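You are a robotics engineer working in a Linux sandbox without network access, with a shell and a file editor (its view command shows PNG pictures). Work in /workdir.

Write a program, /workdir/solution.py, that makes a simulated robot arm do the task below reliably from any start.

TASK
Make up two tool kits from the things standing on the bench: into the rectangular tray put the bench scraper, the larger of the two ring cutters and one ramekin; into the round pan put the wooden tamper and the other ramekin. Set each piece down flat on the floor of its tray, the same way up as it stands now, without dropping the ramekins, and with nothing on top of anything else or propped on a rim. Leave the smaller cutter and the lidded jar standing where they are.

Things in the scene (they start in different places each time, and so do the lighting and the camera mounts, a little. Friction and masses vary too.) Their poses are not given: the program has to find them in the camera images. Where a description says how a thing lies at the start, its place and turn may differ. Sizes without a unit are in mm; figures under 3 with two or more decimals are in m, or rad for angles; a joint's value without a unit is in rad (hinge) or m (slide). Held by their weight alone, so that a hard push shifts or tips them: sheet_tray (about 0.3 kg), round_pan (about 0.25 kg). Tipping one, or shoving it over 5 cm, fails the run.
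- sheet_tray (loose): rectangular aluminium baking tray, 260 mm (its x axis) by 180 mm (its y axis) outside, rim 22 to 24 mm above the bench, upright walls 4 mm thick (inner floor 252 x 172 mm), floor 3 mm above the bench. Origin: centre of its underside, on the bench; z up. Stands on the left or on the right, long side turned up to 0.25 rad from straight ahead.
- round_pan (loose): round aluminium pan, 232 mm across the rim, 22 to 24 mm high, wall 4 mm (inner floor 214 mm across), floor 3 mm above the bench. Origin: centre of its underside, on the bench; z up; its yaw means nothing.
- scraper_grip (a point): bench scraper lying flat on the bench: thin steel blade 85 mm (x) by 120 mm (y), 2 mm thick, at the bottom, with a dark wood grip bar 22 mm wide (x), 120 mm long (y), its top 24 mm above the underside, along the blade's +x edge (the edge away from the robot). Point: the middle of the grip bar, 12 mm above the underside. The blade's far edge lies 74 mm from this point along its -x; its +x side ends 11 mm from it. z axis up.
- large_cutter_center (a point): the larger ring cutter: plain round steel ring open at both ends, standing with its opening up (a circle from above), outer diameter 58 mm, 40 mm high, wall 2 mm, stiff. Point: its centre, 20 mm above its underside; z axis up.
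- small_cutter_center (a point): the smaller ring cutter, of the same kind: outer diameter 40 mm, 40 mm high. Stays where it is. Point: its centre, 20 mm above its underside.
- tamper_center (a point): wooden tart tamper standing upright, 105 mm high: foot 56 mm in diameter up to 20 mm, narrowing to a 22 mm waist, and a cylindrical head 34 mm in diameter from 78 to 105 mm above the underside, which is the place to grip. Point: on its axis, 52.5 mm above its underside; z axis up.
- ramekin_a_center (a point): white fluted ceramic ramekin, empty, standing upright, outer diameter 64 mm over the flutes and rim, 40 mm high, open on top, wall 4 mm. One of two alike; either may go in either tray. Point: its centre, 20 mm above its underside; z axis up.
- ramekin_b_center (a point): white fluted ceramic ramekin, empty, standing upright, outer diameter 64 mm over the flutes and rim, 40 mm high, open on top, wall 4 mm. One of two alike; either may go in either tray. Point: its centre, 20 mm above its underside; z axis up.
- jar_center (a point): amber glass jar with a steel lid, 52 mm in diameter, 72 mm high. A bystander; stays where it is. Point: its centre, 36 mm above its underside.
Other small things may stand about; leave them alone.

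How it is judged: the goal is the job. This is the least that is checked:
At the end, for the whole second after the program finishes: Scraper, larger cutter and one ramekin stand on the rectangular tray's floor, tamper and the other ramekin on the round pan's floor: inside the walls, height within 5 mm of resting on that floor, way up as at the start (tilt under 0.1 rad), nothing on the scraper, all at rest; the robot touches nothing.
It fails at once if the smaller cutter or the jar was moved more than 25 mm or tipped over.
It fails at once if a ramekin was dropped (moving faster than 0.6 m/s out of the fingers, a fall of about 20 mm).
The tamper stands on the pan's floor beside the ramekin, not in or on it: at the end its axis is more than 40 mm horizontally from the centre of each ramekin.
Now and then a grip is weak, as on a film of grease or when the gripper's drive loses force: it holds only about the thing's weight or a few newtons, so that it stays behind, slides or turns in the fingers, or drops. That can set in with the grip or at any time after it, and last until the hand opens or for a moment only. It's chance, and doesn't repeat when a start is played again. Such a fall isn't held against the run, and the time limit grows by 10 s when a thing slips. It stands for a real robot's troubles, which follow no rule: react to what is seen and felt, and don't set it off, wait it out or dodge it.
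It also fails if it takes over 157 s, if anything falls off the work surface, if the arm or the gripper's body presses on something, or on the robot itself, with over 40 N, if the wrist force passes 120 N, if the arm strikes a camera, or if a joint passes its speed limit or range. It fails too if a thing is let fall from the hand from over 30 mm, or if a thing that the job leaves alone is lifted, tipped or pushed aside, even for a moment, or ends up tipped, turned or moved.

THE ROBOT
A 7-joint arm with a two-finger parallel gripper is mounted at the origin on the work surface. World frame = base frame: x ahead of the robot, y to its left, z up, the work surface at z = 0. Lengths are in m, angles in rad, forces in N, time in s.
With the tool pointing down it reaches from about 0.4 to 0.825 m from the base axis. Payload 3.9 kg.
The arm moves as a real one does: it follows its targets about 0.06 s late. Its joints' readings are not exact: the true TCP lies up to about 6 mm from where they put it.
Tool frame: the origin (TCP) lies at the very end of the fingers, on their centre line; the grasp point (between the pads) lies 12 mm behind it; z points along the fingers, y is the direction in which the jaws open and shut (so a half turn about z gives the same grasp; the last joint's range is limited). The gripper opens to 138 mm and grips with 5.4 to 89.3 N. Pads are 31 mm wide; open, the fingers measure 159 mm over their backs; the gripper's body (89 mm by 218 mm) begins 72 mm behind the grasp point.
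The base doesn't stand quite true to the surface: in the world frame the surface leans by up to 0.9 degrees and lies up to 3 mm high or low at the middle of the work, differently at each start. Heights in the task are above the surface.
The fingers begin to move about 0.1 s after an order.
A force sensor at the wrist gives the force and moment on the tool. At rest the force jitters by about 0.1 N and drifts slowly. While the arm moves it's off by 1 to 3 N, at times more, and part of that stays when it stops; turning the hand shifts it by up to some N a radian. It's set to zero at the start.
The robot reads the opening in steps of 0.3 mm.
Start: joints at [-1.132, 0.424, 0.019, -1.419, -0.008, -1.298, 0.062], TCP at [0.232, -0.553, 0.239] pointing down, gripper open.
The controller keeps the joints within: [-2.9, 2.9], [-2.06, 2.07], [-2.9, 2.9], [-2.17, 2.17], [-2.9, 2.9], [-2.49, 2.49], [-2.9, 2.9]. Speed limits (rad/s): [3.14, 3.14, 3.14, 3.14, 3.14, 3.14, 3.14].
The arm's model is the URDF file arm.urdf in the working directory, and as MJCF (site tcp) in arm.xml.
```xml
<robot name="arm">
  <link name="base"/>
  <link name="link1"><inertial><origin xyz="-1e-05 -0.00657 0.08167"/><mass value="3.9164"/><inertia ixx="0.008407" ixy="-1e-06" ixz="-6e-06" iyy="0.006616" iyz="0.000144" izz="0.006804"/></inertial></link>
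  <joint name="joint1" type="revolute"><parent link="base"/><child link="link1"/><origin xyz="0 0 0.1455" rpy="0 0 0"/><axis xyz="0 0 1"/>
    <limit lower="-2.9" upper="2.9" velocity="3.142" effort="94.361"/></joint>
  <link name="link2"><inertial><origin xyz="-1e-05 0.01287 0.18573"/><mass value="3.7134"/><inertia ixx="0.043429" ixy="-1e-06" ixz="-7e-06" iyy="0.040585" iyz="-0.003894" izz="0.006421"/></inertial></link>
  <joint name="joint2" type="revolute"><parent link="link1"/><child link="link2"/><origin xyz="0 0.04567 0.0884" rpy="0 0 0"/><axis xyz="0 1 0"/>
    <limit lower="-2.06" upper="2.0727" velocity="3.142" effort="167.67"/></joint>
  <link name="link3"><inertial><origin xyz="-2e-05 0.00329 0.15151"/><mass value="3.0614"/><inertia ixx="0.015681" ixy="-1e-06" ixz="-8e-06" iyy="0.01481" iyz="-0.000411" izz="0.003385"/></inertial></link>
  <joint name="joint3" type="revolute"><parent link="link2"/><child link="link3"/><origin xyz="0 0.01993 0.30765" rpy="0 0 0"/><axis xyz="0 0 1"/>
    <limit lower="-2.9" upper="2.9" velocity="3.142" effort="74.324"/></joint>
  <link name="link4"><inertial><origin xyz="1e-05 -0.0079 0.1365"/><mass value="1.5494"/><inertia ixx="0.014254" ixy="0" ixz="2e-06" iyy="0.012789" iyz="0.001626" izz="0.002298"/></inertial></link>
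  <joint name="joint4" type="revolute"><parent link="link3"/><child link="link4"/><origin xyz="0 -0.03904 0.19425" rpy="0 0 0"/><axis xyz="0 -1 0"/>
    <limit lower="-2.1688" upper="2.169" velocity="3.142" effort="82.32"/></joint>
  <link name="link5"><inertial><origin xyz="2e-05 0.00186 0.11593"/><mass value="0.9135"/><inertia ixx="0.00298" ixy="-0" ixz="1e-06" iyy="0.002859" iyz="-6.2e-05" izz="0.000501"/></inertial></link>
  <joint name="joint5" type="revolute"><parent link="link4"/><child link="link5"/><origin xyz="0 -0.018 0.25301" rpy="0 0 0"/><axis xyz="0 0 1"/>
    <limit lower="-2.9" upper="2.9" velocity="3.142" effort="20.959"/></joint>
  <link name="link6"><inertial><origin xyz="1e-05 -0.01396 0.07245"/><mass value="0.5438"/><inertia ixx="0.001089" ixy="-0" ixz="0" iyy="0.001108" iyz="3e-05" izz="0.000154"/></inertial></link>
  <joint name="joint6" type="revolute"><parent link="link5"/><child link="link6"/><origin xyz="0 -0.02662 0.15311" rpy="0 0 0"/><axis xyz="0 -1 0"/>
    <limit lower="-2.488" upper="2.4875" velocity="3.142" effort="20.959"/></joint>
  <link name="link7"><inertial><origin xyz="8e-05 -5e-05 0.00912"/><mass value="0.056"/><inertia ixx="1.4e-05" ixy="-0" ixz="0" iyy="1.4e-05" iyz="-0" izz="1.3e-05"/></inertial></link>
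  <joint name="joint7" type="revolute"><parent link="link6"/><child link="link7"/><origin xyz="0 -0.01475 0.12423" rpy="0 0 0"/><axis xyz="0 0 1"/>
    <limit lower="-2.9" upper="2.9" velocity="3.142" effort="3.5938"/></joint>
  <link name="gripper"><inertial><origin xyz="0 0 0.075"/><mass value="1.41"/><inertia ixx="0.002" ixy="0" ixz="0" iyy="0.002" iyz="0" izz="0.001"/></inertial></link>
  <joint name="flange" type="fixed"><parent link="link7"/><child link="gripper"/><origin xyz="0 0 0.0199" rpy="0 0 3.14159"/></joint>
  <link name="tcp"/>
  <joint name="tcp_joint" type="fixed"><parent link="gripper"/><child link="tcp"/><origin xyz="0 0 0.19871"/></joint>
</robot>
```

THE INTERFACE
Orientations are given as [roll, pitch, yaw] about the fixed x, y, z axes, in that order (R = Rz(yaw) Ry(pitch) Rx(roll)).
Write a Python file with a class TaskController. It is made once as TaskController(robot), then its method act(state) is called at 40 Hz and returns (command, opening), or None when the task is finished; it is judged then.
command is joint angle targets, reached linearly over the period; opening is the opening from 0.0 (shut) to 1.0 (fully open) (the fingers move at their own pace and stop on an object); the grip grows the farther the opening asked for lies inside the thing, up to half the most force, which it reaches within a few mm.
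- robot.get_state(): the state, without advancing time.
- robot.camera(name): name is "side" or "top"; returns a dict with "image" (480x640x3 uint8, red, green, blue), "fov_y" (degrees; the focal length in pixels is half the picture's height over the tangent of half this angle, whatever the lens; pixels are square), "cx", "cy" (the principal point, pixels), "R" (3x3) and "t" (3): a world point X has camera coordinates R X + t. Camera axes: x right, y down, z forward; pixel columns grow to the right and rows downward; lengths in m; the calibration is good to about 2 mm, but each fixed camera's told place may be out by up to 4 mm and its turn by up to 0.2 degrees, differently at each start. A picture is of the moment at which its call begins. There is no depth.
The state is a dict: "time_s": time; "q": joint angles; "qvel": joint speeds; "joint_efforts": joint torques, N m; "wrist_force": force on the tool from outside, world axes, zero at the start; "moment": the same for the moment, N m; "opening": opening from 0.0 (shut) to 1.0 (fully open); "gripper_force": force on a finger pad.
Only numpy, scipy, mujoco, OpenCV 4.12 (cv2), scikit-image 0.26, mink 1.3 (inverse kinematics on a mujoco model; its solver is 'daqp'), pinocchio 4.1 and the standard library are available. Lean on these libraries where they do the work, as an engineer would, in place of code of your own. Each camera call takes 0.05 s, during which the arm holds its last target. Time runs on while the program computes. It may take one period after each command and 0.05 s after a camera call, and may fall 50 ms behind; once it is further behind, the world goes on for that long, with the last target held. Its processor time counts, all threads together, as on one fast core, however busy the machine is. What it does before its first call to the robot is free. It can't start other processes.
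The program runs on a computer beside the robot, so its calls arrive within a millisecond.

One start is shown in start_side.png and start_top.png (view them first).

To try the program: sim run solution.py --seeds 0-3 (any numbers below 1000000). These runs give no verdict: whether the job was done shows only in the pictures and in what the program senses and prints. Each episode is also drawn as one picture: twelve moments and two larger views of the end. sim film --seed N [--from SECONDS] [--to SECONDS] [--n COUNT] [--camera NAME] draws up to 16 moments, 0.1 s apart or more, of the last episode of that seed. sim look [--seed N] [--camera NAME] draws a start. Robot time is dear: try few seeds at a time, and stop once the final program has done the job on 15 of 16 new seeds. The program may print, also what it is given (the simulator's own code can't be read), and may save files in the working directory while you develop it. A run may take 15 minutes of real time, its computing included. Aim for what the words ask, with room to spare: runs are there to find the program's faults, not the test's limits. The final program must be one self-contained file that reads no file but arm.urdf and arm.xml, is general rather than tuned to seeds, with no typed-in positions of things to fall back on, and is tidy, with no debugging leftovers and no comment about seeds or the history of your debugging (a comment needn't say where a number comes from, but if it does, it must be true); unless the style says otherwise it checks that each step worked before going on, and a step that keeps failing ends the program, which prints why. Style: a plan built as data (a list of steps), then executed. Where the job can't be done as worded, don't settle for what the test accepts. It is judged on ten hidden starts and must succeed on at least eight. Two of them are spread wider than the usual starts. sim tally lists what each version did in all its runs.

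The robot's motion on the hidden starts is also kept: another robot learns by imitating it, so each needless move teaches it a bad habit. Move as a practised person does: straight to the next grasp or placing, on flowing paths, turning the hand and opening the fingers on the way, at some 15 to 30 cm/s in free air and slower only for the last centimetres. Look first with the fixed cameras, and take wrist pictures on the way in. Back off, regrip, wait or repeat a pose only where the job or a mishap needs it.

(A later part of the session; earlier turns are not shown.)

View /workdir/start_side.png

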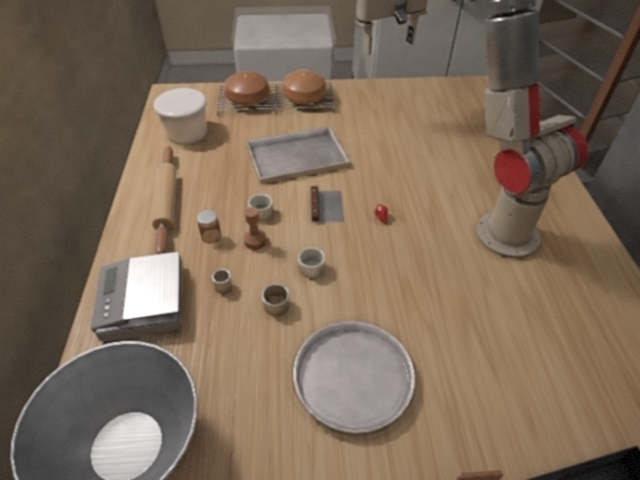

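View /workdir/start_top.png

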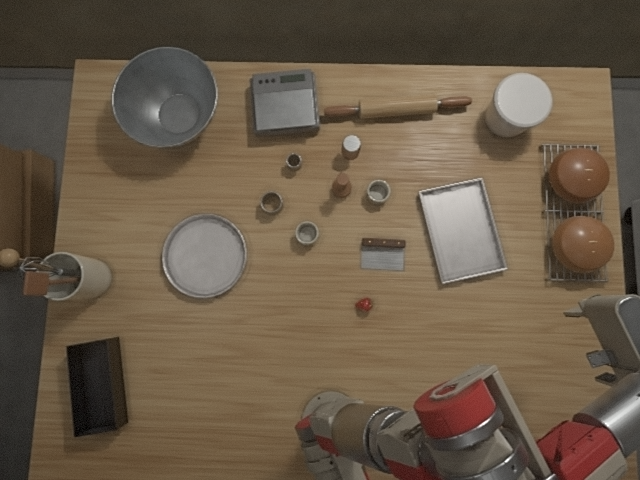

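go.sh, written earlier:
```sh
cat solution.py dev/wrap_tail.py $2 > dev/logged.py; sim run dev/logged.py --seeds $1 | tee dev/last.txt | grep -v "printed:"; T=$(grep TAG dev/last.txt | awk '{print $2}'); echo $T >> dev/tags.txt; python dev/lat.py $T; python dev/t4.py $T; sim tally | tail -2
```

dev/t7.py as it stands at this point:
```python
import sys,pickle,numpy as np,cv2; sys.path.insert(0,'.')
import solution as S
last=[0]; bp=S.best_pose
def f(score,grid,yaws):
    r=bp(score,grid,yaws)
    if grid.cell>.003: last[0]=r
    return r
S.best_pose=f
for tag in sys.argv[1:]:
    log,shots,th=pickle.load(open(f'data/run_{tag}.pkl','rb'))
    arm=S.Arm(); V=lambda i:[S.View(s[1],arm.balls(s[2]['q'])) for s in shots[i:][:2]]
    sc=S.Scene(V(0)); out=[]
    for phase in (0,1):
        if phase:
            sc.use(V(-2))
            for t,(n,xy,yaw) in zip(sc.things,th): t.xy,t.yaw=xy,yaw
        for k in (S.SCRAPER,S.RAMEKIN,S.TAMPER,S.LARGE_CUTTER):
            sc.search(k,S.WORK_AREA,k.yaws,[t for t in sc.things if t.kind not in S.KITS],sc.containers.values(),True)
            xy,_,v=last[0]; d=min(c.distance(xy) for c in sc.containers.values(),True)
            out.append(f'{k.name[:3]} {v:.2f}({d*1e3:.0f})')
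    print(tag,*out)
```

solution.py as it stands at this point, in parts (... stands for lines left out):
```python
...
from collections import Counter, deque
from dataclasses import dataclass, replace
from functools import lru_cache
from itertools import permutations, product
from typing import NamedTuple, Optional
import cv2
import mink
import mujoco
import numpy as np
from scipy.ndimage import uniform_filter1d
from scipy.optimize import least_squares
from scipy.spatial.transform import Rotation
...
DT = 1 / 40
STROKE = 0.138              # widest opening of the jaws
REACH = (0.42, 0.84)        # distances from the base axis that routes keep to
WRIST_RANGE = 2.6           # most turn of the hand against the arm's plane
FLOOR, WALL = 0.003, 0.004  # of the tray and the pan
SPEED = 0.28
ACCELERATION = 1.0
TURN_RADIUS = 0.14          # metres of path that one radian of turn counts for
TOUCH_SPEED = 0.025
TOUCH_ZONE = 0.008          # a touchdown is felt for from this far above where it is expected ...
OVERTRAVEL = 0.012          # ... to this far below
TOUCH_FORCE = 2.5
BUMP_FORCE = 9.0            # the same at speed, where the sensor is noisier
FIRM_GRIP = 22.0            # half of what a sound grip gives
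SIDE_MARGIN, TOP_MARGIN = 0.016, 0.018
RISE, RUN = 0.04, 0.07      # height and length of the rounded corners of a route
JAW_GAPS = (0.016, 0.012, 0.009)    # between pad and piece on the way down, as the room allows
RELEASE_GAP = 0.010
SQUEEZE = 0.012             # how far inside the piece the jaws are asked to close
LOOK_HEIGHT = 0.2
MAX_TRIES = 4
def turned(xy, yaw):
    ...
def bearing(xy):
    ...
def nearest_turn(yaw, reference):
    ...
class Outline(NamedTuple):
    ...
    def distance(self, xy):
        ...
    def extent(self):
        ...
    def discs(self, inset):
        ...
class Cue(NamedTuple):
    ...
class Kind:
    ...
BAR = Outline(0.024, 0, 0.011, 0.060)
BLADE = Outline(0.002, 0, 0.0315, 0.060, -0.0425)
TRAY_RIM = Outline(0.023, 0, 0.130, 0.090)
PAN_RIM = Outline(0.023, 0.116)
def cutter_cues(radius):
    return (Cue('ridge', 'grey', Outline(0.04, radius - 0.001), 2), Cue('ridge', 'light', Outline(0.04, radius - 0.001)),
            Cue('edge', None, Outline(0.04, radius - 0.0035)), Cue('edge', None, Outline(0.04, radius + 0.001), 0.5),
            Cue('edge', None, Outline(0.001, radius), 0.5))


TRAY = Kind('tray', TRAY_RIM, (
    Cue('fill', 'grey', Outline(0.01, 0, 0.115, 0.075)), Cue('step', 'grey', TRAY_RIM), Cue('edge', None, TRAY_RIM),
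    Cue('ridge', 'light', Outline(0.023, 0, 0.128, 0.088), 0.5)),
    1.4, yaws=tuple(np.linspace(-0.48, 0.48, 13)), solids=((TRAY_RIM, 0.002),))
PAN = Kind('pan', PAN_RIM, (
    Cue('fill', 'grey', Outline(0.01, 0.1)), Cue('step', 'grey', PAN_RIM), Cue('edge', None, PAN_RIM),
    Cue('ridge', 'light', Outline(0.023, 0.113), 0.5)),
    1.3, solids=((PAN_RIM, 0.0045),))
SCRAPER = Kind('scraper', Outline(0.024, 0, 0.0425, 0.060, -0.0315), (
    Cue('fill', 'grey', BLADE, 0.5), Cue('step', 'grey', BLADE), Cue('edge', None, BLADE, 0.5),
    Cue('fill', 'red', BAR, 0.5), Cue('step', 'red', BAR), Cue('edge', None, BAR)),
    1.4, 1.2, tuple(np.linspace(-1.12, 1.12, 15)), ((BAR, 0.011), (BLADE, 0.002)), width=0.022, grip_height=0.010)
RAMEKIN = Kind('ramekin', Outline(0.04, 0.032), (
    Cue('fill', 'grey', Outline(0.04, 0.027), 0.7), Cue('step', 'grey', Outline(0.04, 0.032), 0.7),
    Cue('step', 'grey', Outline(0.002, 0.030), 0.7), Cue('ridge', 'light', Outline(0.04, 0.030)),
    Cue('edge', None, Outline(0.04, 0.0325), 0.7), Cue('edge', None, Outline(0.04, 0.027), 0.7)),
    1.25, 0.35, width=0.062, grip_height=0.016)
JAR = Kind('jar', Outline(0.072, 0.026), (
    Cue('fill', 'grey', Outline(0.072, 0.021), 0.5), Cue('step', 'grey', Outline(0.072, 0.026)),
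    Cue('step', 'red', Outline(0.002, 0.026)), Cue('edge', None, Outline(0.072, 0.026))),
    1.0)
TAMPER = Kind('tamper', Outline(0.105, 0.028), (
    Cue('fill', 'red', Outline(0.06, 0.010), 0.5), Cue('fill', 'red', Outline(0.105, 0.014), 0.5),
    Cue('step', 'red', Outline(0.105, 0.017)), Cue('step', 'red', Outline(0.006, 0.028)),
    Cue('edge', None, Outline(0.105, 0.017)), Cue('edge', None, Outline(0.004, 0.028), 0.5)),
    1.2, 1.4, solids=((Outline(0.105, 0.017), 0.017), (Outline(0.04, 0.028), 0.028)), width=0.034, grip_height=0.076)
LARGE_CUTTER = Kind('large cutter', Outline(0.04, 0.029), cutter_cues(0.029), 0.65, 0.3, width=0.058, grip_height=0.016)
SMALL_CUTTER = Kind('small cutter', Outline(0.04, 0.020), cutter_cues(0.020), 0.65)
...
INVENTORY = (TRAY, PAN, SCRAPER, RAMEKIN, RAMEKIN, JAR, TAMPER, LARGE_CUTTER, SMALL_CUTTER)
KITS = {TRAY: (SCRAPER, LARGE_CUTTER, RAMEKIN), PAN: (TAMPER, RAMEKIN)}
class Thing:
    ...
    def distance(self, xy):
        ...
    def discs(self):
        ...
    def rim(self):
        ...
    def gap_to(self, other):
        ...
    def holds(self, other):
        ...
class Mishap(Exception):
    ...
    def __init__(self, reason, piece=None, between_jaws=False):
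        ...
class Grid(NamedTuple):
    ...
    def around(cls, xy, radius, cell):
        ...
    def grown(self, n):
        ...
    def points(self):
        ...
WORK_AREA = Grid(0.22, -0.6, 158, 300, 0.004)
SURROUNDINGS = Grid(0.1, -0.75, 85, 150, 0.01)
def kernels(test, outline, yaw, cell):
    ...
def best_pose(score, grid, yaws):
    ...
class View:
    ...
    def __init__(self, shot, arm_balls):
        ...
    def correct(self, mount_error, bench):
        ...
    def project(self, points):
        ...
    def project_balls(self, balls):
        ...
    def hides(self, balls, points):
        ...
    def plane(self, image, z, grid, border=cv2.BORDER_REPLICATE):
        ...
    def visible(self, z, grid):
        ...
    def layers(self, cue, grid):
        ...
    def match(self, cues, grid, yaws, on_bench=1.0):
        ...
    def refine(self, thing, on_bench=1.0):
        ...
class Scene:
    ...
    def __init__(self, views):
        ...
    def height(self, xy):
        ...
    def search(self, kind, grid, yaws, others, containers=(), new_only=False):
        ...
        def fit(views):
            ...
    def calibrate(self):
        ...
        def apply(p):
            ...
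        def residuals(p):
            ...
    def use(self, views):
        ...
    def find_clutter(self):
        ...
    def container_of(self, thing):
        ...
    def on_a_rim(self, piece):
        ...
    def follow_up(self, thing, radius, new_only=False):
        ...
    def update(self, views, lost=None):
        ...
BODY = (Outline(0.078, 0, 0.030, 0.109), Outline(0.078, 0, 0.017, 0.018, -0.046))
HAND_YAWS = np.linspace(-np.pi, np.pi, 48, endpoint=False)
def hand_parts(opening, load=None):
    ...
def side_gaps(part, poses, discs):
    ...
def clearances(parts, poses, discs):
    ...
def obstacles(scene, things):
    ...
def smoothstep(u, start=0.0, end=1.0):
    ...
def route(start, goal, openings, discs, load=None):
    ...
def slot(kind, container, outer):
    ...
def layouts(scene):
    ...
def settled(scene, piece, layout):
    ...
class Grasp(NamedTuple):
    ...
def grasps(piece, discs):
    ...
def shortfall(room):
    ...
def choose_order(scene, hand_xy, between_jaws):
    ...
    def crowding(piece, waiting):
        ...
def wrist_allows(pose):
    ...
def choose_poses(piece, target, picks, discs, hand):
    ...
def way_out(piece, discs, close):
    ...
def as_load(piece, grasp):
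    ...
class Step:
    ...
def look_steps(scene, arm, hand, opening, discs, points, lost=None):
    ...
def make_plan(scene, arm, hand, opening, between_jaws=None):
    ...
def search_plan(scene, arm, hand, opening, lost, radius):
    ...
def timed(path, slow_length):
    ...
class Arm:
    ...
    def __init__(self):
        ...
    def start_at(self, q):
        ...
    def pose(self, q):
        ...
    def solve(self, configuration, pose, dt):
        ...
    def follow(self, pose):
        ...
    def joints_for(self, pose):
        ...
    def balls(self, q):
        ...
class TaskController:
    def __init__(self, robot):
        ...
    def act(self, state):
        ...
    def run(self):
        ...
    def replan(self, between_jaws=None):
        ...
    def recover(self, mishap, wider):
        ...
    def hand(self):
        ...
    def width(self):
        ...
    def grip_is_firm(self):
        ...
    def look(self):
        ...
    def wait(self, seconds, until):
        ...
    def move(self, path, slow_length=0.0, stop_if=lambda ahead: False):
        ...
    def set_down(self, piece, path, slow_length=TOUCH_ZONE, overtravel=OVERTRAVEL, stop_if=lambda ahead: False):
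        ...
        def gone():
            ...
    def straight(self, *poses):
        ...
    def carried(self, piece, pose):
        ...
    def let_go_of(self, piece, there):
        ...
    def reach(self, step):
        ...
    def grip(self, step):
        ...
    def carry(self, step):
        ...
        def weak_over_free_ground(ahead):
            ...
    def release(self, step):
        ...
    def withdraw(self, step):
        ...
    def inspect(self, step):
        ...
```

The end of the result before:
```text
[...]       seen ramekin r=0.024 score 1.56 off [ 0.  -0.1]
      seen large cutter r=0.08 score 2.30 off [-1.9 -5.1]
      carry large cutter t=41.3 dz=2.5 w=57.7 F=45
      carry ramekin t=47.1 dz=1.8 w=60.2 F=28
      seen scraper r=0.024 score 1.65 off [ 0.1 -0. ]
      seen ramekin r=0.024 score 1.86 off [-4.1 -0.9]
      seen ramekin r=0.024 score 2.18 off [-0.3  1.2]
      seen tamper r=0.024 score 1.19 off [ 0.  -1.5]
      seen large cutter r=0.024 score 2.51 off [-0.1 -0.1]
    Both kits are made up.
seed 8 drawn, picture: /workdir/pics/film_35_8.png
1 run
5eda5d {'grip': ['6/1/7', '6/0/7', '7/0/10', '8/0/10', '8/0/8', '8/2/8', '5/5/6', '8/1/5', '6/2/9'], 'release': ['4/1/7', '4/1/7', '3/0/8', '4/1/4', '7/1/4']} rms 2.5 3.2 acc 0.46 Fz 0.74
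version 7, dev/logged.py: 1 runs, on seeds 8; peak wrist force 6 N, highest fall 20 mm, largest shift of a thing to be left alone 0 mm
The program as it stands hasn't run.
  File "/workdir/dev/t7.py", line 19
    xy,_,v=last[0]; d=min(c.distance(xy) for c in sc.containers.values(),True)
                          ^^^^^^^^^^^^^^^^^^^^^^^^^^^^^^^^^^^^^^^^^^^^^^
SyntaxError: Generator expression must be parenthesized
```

```bash
cd /workdir; sed -i 's/for c in sc.containers.values(),True)/for c in sc.containers.values())/' dev/t7.py
sed -i 's/    1.25, 0.35, width=0.062/    1.15, 0.35, width=0.062/; s/    1.2, 1.4, solids=((Outline(0.105/    1.1, 1.1, solids=((Outline(0.105/; s/    1.4, 1.2, tuple(np.linspace(-1.12/    1.4, 1.1, tuple(np.linspace(-1.12/' solution.py; python dev/t7.py 0b640e 0d0b3c b1e1df 7f553e a28f73 83bdfb
(cat dev/inject.py; echo "WHEN={'large cutter':'d<.025','scraper':'d<.03'}") > dev/inj2.py; sh dev/go.sh 9-10 dev/inj2.py
```

```text
0b640e scr 0.52(156) ram 1.89(57) tam 0.61(141) lar 1.25(84) scr 0.55(-81) ram 0.79(-87) tam 0.67(-31) lar 1.08(-89)
0d0b3c scr 0.53(177) ram 1.74(161) tam 0.67(183) lar 1.10(186) scr 0.69(-87) ram 0.98(-41) tam 0.75(28) lar 1.23(-87)
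b1e1df scr 0.54(67) ram 1.46(76) tam 0.63(84) lar 1.19(135) scr 0.58(20) ram 0.80(-29) tam 0.58(-84) lar 1.11(-26)
7f553e scr 0.50(5) ram 1.75(200) tam 0.57(143) lar 1.27(164) scr 0.67(-78) ram 0.72(-38) tam 0.66(-21) lar 0.97(-38)
a28f73 scr 0.50(14) ram 1.62(234) tam 0.54(189) lar 0.96(260) scr 0.64(11) ram 0.98(-33) tam 1.28(188) lar 1.18(-32)
83bdfb scr 0.50(3) ram 1.76(196) tam 0.52(225) lar 1.13(221) scr 0.54(22) ram 0.89(-64) tam 0.77(-75) lar 1.47(-66)
seed 9: ran (62.72 s, 1.87 s of it while the program computed)
  peaks (forces smoothed over 0.04 s; joint_speed as a share of its limit): {'wrist_N': 41.62, 'joint_speed': 0.55}
    TAG 910bde
      carry ramekin t=6.0 dz=1.5 w=60.2 F=45
      carry tamper t=12.2 dz=2.6 w=33.2 F=45
      carry ramekin t=18.1 dz=0.8 w=61.4 F=45
      INJECT scraper 22.6
    23.0 s: the scraper slipped out of the fingers
      seen ramekin r=0.024 score 1.29 off [3.1 2.1]
      seen ramekin r=0.024 score 1.99 off [2.8 2.6]
      seen tamper r=0.024 score 1.77 off [1.9 3.5]
      seen large cutter r=0.024 score 1.89 off [ 0.1 -0.1]
      seen scraper r=0.08 score 1.50 off [-6.3  4.1]
      carry scraper t=28.8 dz=8.5 w=21.9 F=45
      INJECT large cutter 34.3
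    34.7 s: the large cutter slipped out of the fingers
      seen ramekin r=0.024 score 1.29 off [ 0.2 -0. ]
      seen ramekin r=0.024 score 2.19 off [0.2 0.2]
      seen tamper r=0.024 score 1.75 off [-0.2 -0. ]
      seen large cutter r=0.08 score 1.20 off [-32.4 -23.7]
    39.5 s: the jaws closed to 46 mm on the large cutter
      seen ramekin r=0.024 score 1.28 off [ 0. -0.]
      seen ramekin r=0.024 score 2.26 off [26.3 19.2]
      seen tamper r=0.024 score 1.73 off [ 0.3 -0. ]
      seen large cutter r=0.08 score 1.06 off [0.1 0.1]
    44.2 s: the jaws closed to 46 mm on the large cutter
      seen ramekin r=0.024 score 1.28 off [-0. -0.]
      seen ramekin r=0.024 score 2.29 off [0.  5.9]
      seen tamper r=0.024 score 1.72 off [ 0.1 -0.3]
      seen large cutter r=0.08 score 1.22 off [0.5 8.5]
    49.1 s: the jaws closed to 50 mm on the ramekin
      seen ramekin r=0.024 score 1.23 off [-0.   0.1]
      seen tamper r=0.024 score 1.76 off [-0.5  0.2]
      seen large cutter r=0.024 score 1.16 off [-0.2 -0.1]
      seen ramekin r=0.08 score 2.23 off [-0.   0.1]
    54.0 s: the jaws closed to 50 mm on the ramekin
      seen ramekin r=0.024 score 1.23 off [-0. -0.]
      seen tamper r=0.024 score 1.76 off [0.2 0. ]
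      seen large cutter r=0.024 score 1.16 off [ 0.1 -0.1]
      seen ramekin r=0.08 score 2.24 off [ 0. -0.]
    58.8 s: the jaws closed to 50 mm on the ramekin
      seen ramekin r=0.024 score 1.23 off [ 0.1 -0. ]
      seen tamper r=0.024 score 1.75 off [ 0.1 -0. ]
      seen large cutter r=0.024 score 1.14 off [-0.2 -0.2]
      seen ramekin r=0.08 score 2.23 off [0.2 0.5]
    Giving up: 4 tries to reach the ramekin failed.
seed 10: ran (16.67 s, 1.62 s of it while the program computed)
  peaks (forces smoothed over 0.04 s; joint_speed as a share of its limit): {'wrist_N': 7.24, 'joint_speed': 0.46}
    TAG 6a950e
      carry ramekin t=6.8 dz=0.9 w=59.9 F=45
      INJECT large cutter 11.2
    11.7 s: the large cutter slipped out of the fingers
      seen scraper r=0.024 score 1.65 off [-0.4 -0.6]
      seen ramekin r=0.024 score 0.97 off [0. 0.]
      seen ramekin r=0.024 score 1.71 off [-0.4  0.3]
      seen tamper r=0.024 score 1.98 off [-0.3 -0.2]
      seen large cutter r=0.08 score 0.65 off [0. 0.]
      seen large cutter r=0.3 score 1.03 off [   1.  -191.2]
      seen ramekin r=0.08 score 0.97 off [0. 0.]
      seen ramekin r=0.3 score 0.97 off [0. 0.]
    13.8 s: the ramekin is not to be seen standing upright
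      seen scraper r=0.024 score 1.64 off [-0.  -0.1]
      seen ramekin r=0.024 score 1.71 off [-0.  -0.1]
      seen tamper r=0.024 score 1.97 off [-0.1 -0.1]
      seen large cutter r=0.024 score 1.01 off [0.3 0.1]
      seen ramekin r=0.08 score 0.97 off [0. 0.]
      seen ramekin r=0.3 score 0.97 off [0. 0.]
    14.1 s: the ramekin is not to be seen standing upright
      seen scraper r=0.024 score 1.63 off [-0.  0.]
      seen ramekin r=0.024 score 1.71 off [-0.  0.]
      seen tamper r=0.024 score 1.97 off [0.1 0.1]
      seen large cutter r=0.024 score 1.03 off [-0.3  0.3]
      seen ramekin r=0.08 score 0.96 off [0. 0.]
      seen ramekin r=0.3 score 0.96 off [0. 0.]
    14.4 s: the ramekin is not to be seen standing upright
      seen scraper r=0.024 score 1.62 off [ 0.1 -0. ]
      seen ramekin r=0.024 score 1.71 off [0. 0.]
      seen tamper r=0.024 score 1.97 off [-0.1 -0. ]
      seen large cutter r=0.024 score 1.03 off [ 0.4 -0.4]
      seen ramekin r=0.08 score 0.97 off [0. 0.]
      seen ramekin r=0.3 score 0.97 off [0. 0.]
    14.8 s: the ramekin is not to be seen standing upright
      seen scraper r=0.024 score 1.64 off [-0.1 -0. ]
      seen ramekin r=0.024 score 1.71 off [ 0. -0.]
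      seen tamper r=0.024 score 1.97 off [0.1 0. ]
      seen large cutter r=0.024 score 1.04 off [-0.3  0.3]
      seen ramekin r=0.08 score 0.97 off [0. 0.]
      seen ramekin r=0.3 score 0.97 off [0. 0.]
    15.1 s: the ramekin is not to be seen standing upright
    Giving up: 4 tries to inspect the ramekin failed.
seed 9 drawn, picture: /workdir/pics/film_37_9.png
seed 10 drawn, picture: /workdir/pics/film_37_10.png
2 run
910bde {'grip': ['6/3/9', '4/1/9', '5/4/8', '5/0/4', '8/3/9', '4/0/7', '17/3/7', '7/1/9', '9/2/7', '7/3/4', '6/2/4'], 'release': ['2/3/7', '5/1/7', '5/0/7', '6/3/9']} rms 2.3 3.4 acc 0.54 Fz 1.67
6a950e {'grip': ['6/0/8', '6/0/8'], 'release': ['6/1/7']} rms 2.7 3.6 acc 0.43 Fz 0.79
version 8, dev/logged.py: 2 runs, on seeds 9-10; peak wrist force 42 N, highest fall 38 mm, largest shift of a thing to be left alone 0 mm
The program as it stands hasn't run.
```

```bash
cd /workdir; cat > dev/t8.py <<'E'
import sys,pickle,numpy as np,cv2; sys.path.insert(0,'.')
rows=[]
for a in sys.argv[1:]:
    tag,i,x,y,x2,y2=a.split(','); i,x,y,x2,y2=map(int,(i,x,y,x2,y2))
    log,shots,th=pickle.load(open(f'data/run_{tag}.pkl','rb'))
    rows.append(np.vstack([cv2.resize(shots[2*i+k][1]['image'][v-70:v+70,u-80:u+80,::-1],None,fx=3.5,fy=3.5,interpolation=cv2.INTER_CUBIC) for k,(u,v) in enumerate(((x,y),(x2,y2)))]))
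cv2.imwrite('pics/o.png',np.hstack(rows))
E
python dev/t8.py 910bde,1,200,250,330,390 910bde,2,200,250,330,390 910bde,3,200,250,330,390 6a950e,1,230,240,330,370
```

View /workdir/pics/o.png

View /workdir/pics/film_37_10.png

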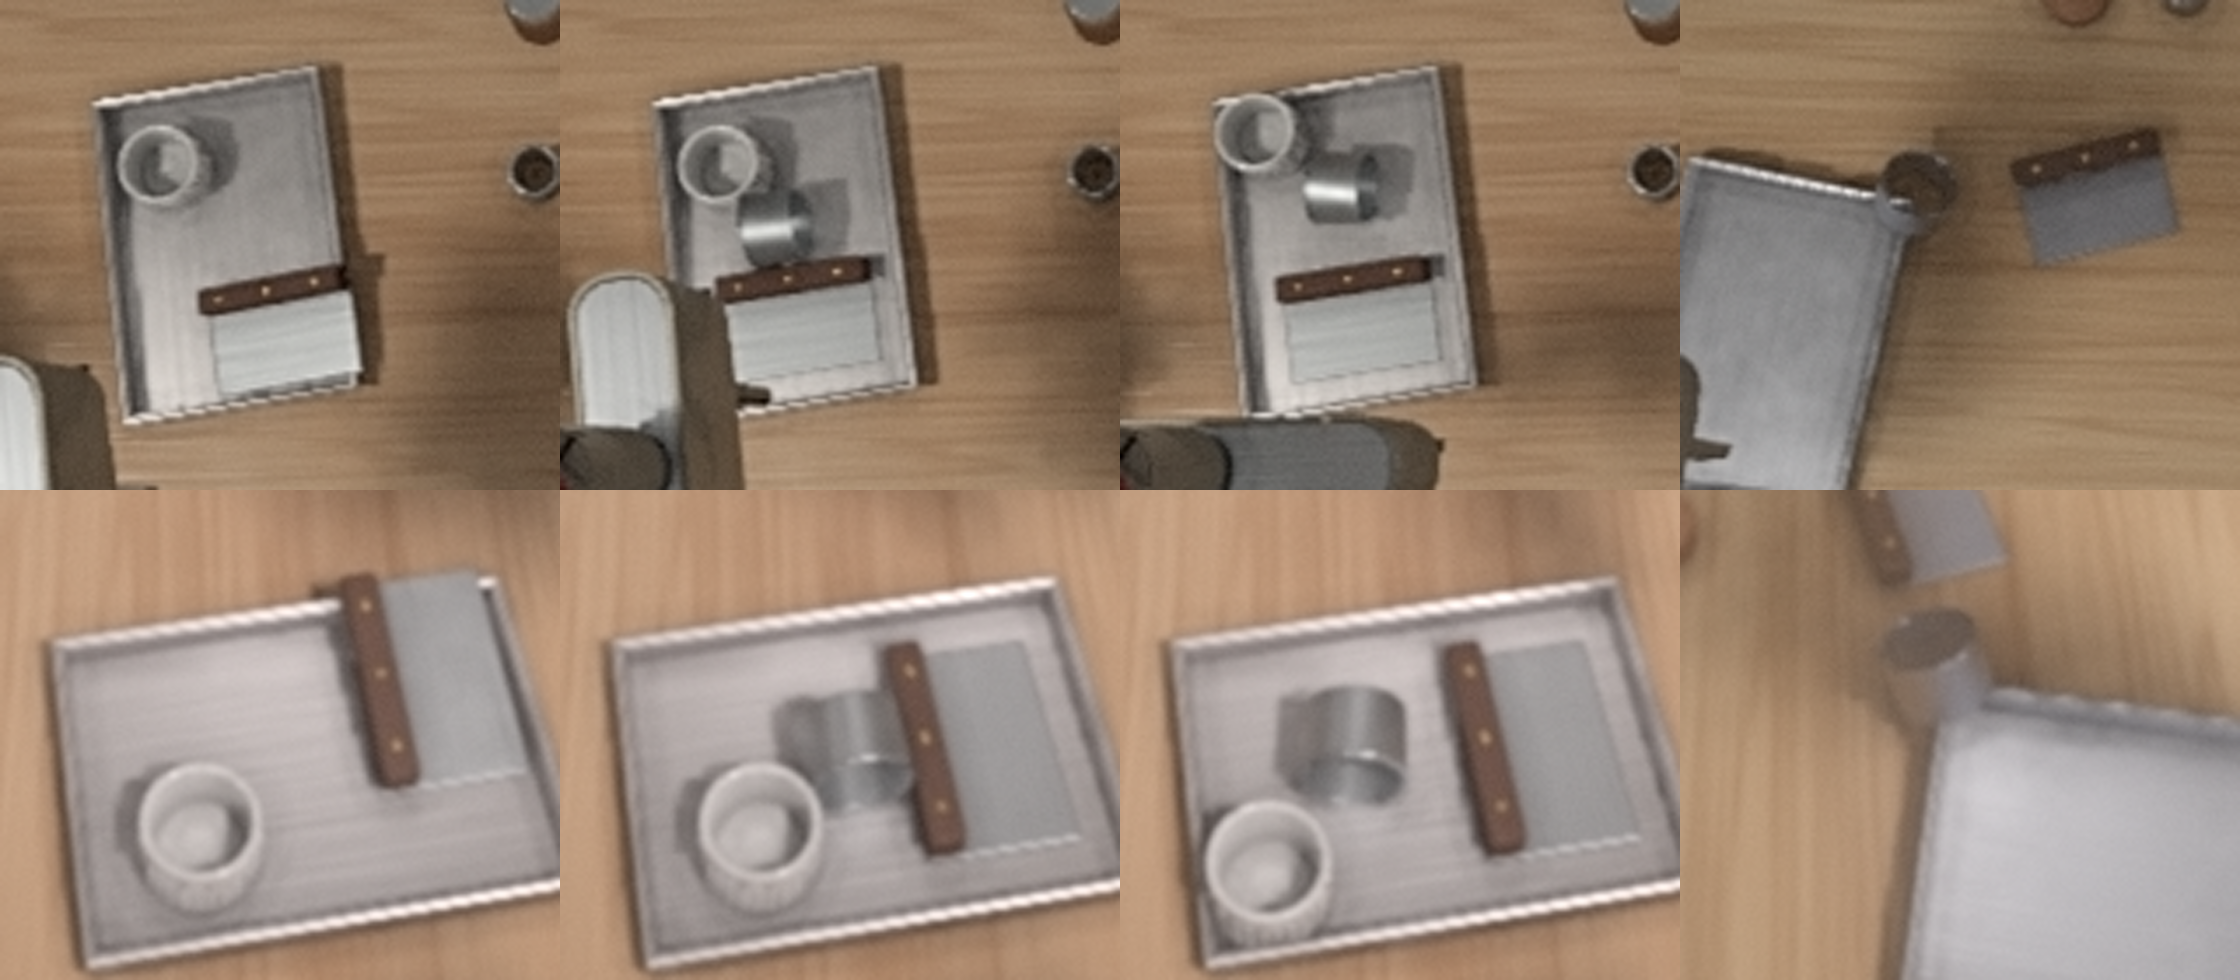

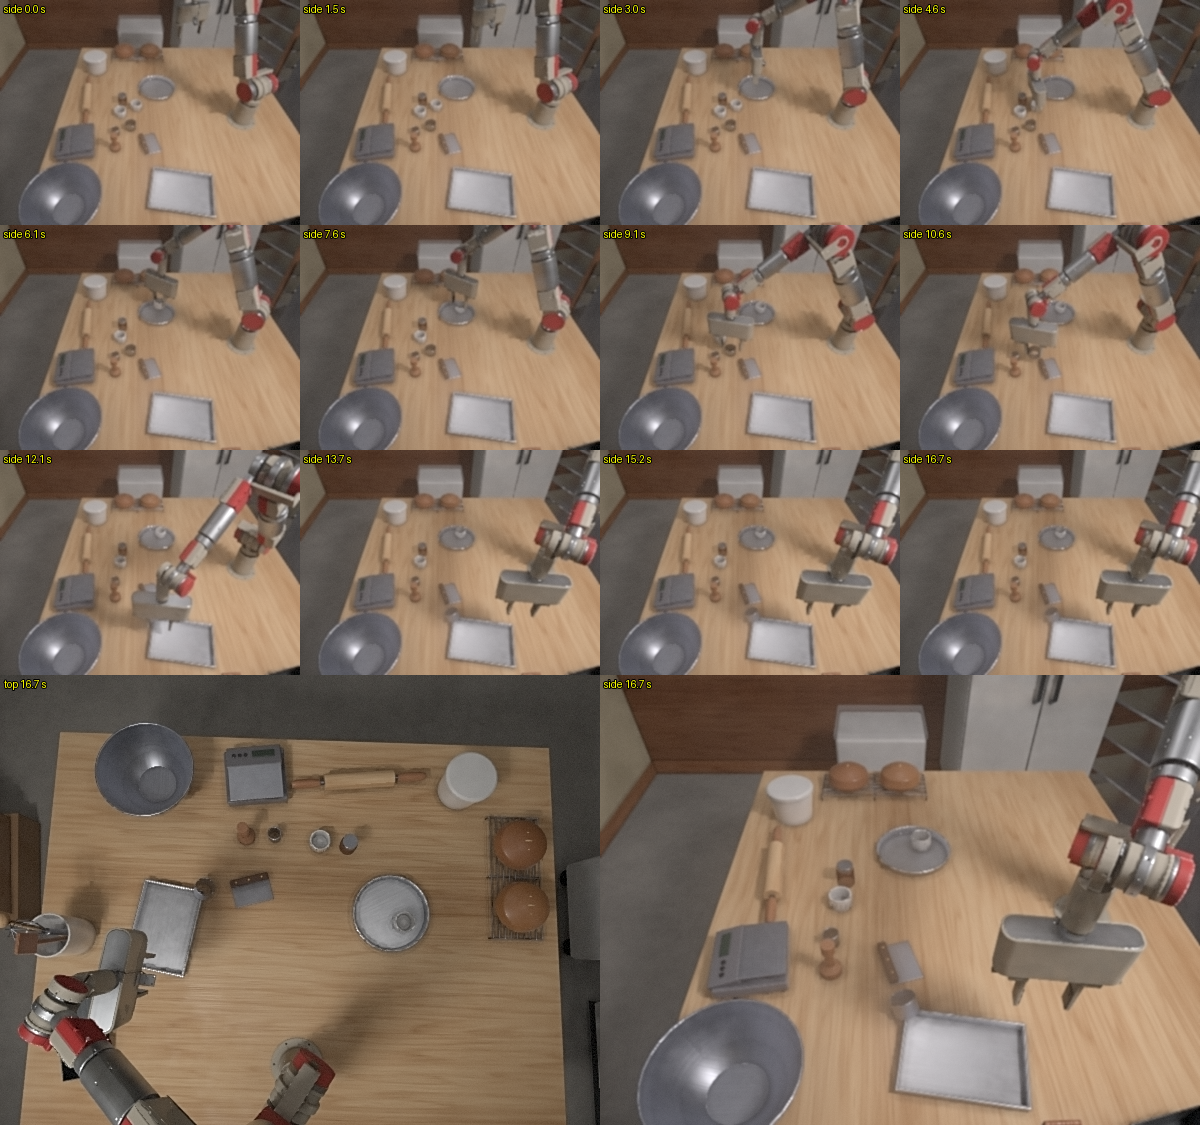

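```bash
cd /workdir; cat > dev/t9.py <<'E'
import sys,pickle,numpy as np,cv2,re; sys.path.insert(0,'.')
src=open('solution.py').read()
np.set_printoptions(precision=2,suppress=True,linewidth=220)
import types
for c in (30,18,10):
  S=types.ModuleType('S'); sys.modules['S']=S; exec(src.replace('30.0 ** 2',f'{c}.0 ** 2'),S.__dict__)
  R={k:[] for k in('ramekin','large cutter')};F={k:[] for k in R}
  for tag in '0b640e 0d0b3c b1e1df 7f553e a28f73 83bdfb 5eda5d 6a950e 910bde'.split():
    log,shots,th=pickle.load(open(f'data/run_{tag}.pkl','rb'))
    arm=S.Arm(); V=lambda i:[S.View(s[1],arm.balls(s[2]['q'])) for s in shots[i:][:2]]
    sc=S.Scene(V(0)); sc.use(V(-2))
    for t,(n,xy,yaw) in zip(sc.things,th): t.xy,t.yaw=xy,yaw
    for p in sc.pieces:
        if p.kind.name in R and min(k.distance(p.xy) for k in sc.containers.values())<0:
            g=S.Grid.around(p.xy,.008,.004); row=[]
            for v in sc.views:
                m=np.array([v.match([q],g,[0.])[0] for q in p.kind.cues if q.channel!='grey']); i=np.unravel_index(m.sum(0).argmax(),m.shape[1:]); row+=[*m[:,i[0],i[1]],m.sum(0).max()]
            R[p.kind.name].append(row)
    for k in (S.RAMEKIN,S.LARGE_CUTTER):
        pts=S.WORK_AREA.points(); ok=np.any([x.distance(pts)<-.03 for x in sc.containers.values()],0)&np.all([x.distance(pts)>.018 for x in sc.pieces],0)&(sc.views[0].visible(.02,S.WORK_AREA)>.9)
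        a,b=[v.match(k.cues,S.WORK_AREA,[0.],0.)[0] for v in sc.views]; b=cv2.dilate(b,np.ones((3,3)))
        F[k.name].append([a[ok].max(),((a+b)/2)[ok].max()])
  for k in R:
    r=np.array(R[k]); n=r.shape[1]//2
    print(c,k,'top',r[:,n-1],'\n   mean',(r[:,n-1]+r[:,-1])/2,'\n   false',*np.array(F[k]).T,'\n  parts',r.mean(0),r.min(0))
E
python dev/t9.py
```

```text
30 ramekin top [0.72 0.68 0.83 0.59 0.87 1.01 0.85 0.74 0.77 0.73 0.77 0.91 0.72 0.78 0.34 0.56 0.87] 
   mean [0.51 0.6  0.76 0.48 0.68 0.64 0.82 0.45 0.68 0.38 0.65 0.65 0.65 0.49 0.34 0.45 0.83] 
   false [0.32 0.28 0.36 0.32 0.34 0.48 0.34 0.32 0.34] [0.28 0.21 0.28 0.25 0.27 0.31 0.24 0.26 0.27] 
  parts [0.18 0.26 0.31 0.75 0.1  0.17 0.16 0.44] [ 0.05  0.09  0.19  0.34 -0.01  0.03  0.01  0.03]
30 large cutter top [0.71 0.5  1.   0.99 0.61 0.85 0.75 0.46] 
   mean [0.44 0.65 0.6  0.78 0.7  0.57 0.4  0.34] 
   false [0.4  0.38 0.45 0.4  0.4  0.6  0.41 0.37 0.49] [0.33 0.27 0.36 0.33 0.33 0.44 0.33 0.32 0.34] 
  parts [0.11 0.37 0.16 0.1  0.73 0.04 0.23 0.07 0.04 0.39] [ 0.01  0.2   0.1   0.02  0.46 -0.02  0.06  0.01 -0.04  0.04]
18 ramekin top [0.9  0.87 1.01 0.8  1.01 1.2  0.98 0.9  0.93 0.92 0.92 1.07 0.91 0.94 0.5  0.78 1.05] 
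   mean [0.69 0.78 0.96 0.65 0.85 0.8  0.98 0.58 0.85 0.49 0.82 0.82 0.84 0.61 0.52 0.66 1.  ] 
   false [0.38 0.34 0.42 0.36 0.41 0.56 0.38 0.37 0.45] [0.33 0.32 0.33 0.33 0.32 0.39 0.3  0.33 0.33] 
  parts [0.18 0.34 0.4  0.92 0.1  0.25 0.24 0.59] [ 0.05  0.16  0.29  0.5  -0.01  0.05  0.02  0.06]
18 large cutter top [0.96 0.7  1.19 1.13 0.82 1.02 0.92 0.53] 
   mean [0.62 0.83 0.76 0.96 0.89 0.74 0.5  0.4 ] 
   false [0.51 0.5  0.56 0.47 0.52 0.75 0.48 0.47 0.64] [0.42 0.4  0.43 0.43 0.43 0.54 0.39 0.4  0.44] 
  parts [0.12 0.46 0.2  0.14 0.91 0.04 0.31 0.1  0.06 0.52] [ 0.01  0.25  0.14  0.02  0.53 -0.02  0.09  0.02 -0.05  0.08]
10 ramekin top [1.06 1.01 1.15 0.98 1.1  1.34 1.07 1.02 1.05 1.09 1.04 1.2  1.07 1.06 0.67 0.99 1.17] 
   mean [0.86 0.93 1.11 0.81 1.   0.93 1.12 0.7  0.98 0.6  0.99 0.97 1.01 0.7  0.71 0.87 1.14] 
   false [0.43 0.4  0.46 0.35 0.45 0.63 0.47 0.43 0.57] [0.38 0.42 0.36 0.39 0.36 0.46 0.37 0.36 0.41] 
  parts [0.18 0.42 0.46 1.06 0.1  0.33 0.32 0.75] [ 0.05  0.24  0.38  0.67 -0.01  0.09  0.04  0.12]
10 large cutter top [1.16 0.86 1.33 1.21 0.98 1.13 1.03 0.61] 
   mean [0.78 0.98 0.89 1.09 1.05 0.88 0.59 0.46] 
   false [0.64 0.59 0.68 0.51 0.62 0.88 0.58 0.55 0.77] [0.5  0.51 0.51 0.5  0.54 0.61 0.5  0.45 0.53] 
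  parts [0.12 0.52 0.23 0.17 1.04 0.04 0.38 0.13 0.09 0.64] [ 0.01  0.3   0.16  0.03  0.61 -0.02  0.12  0.02 -0.06  0.14]
```

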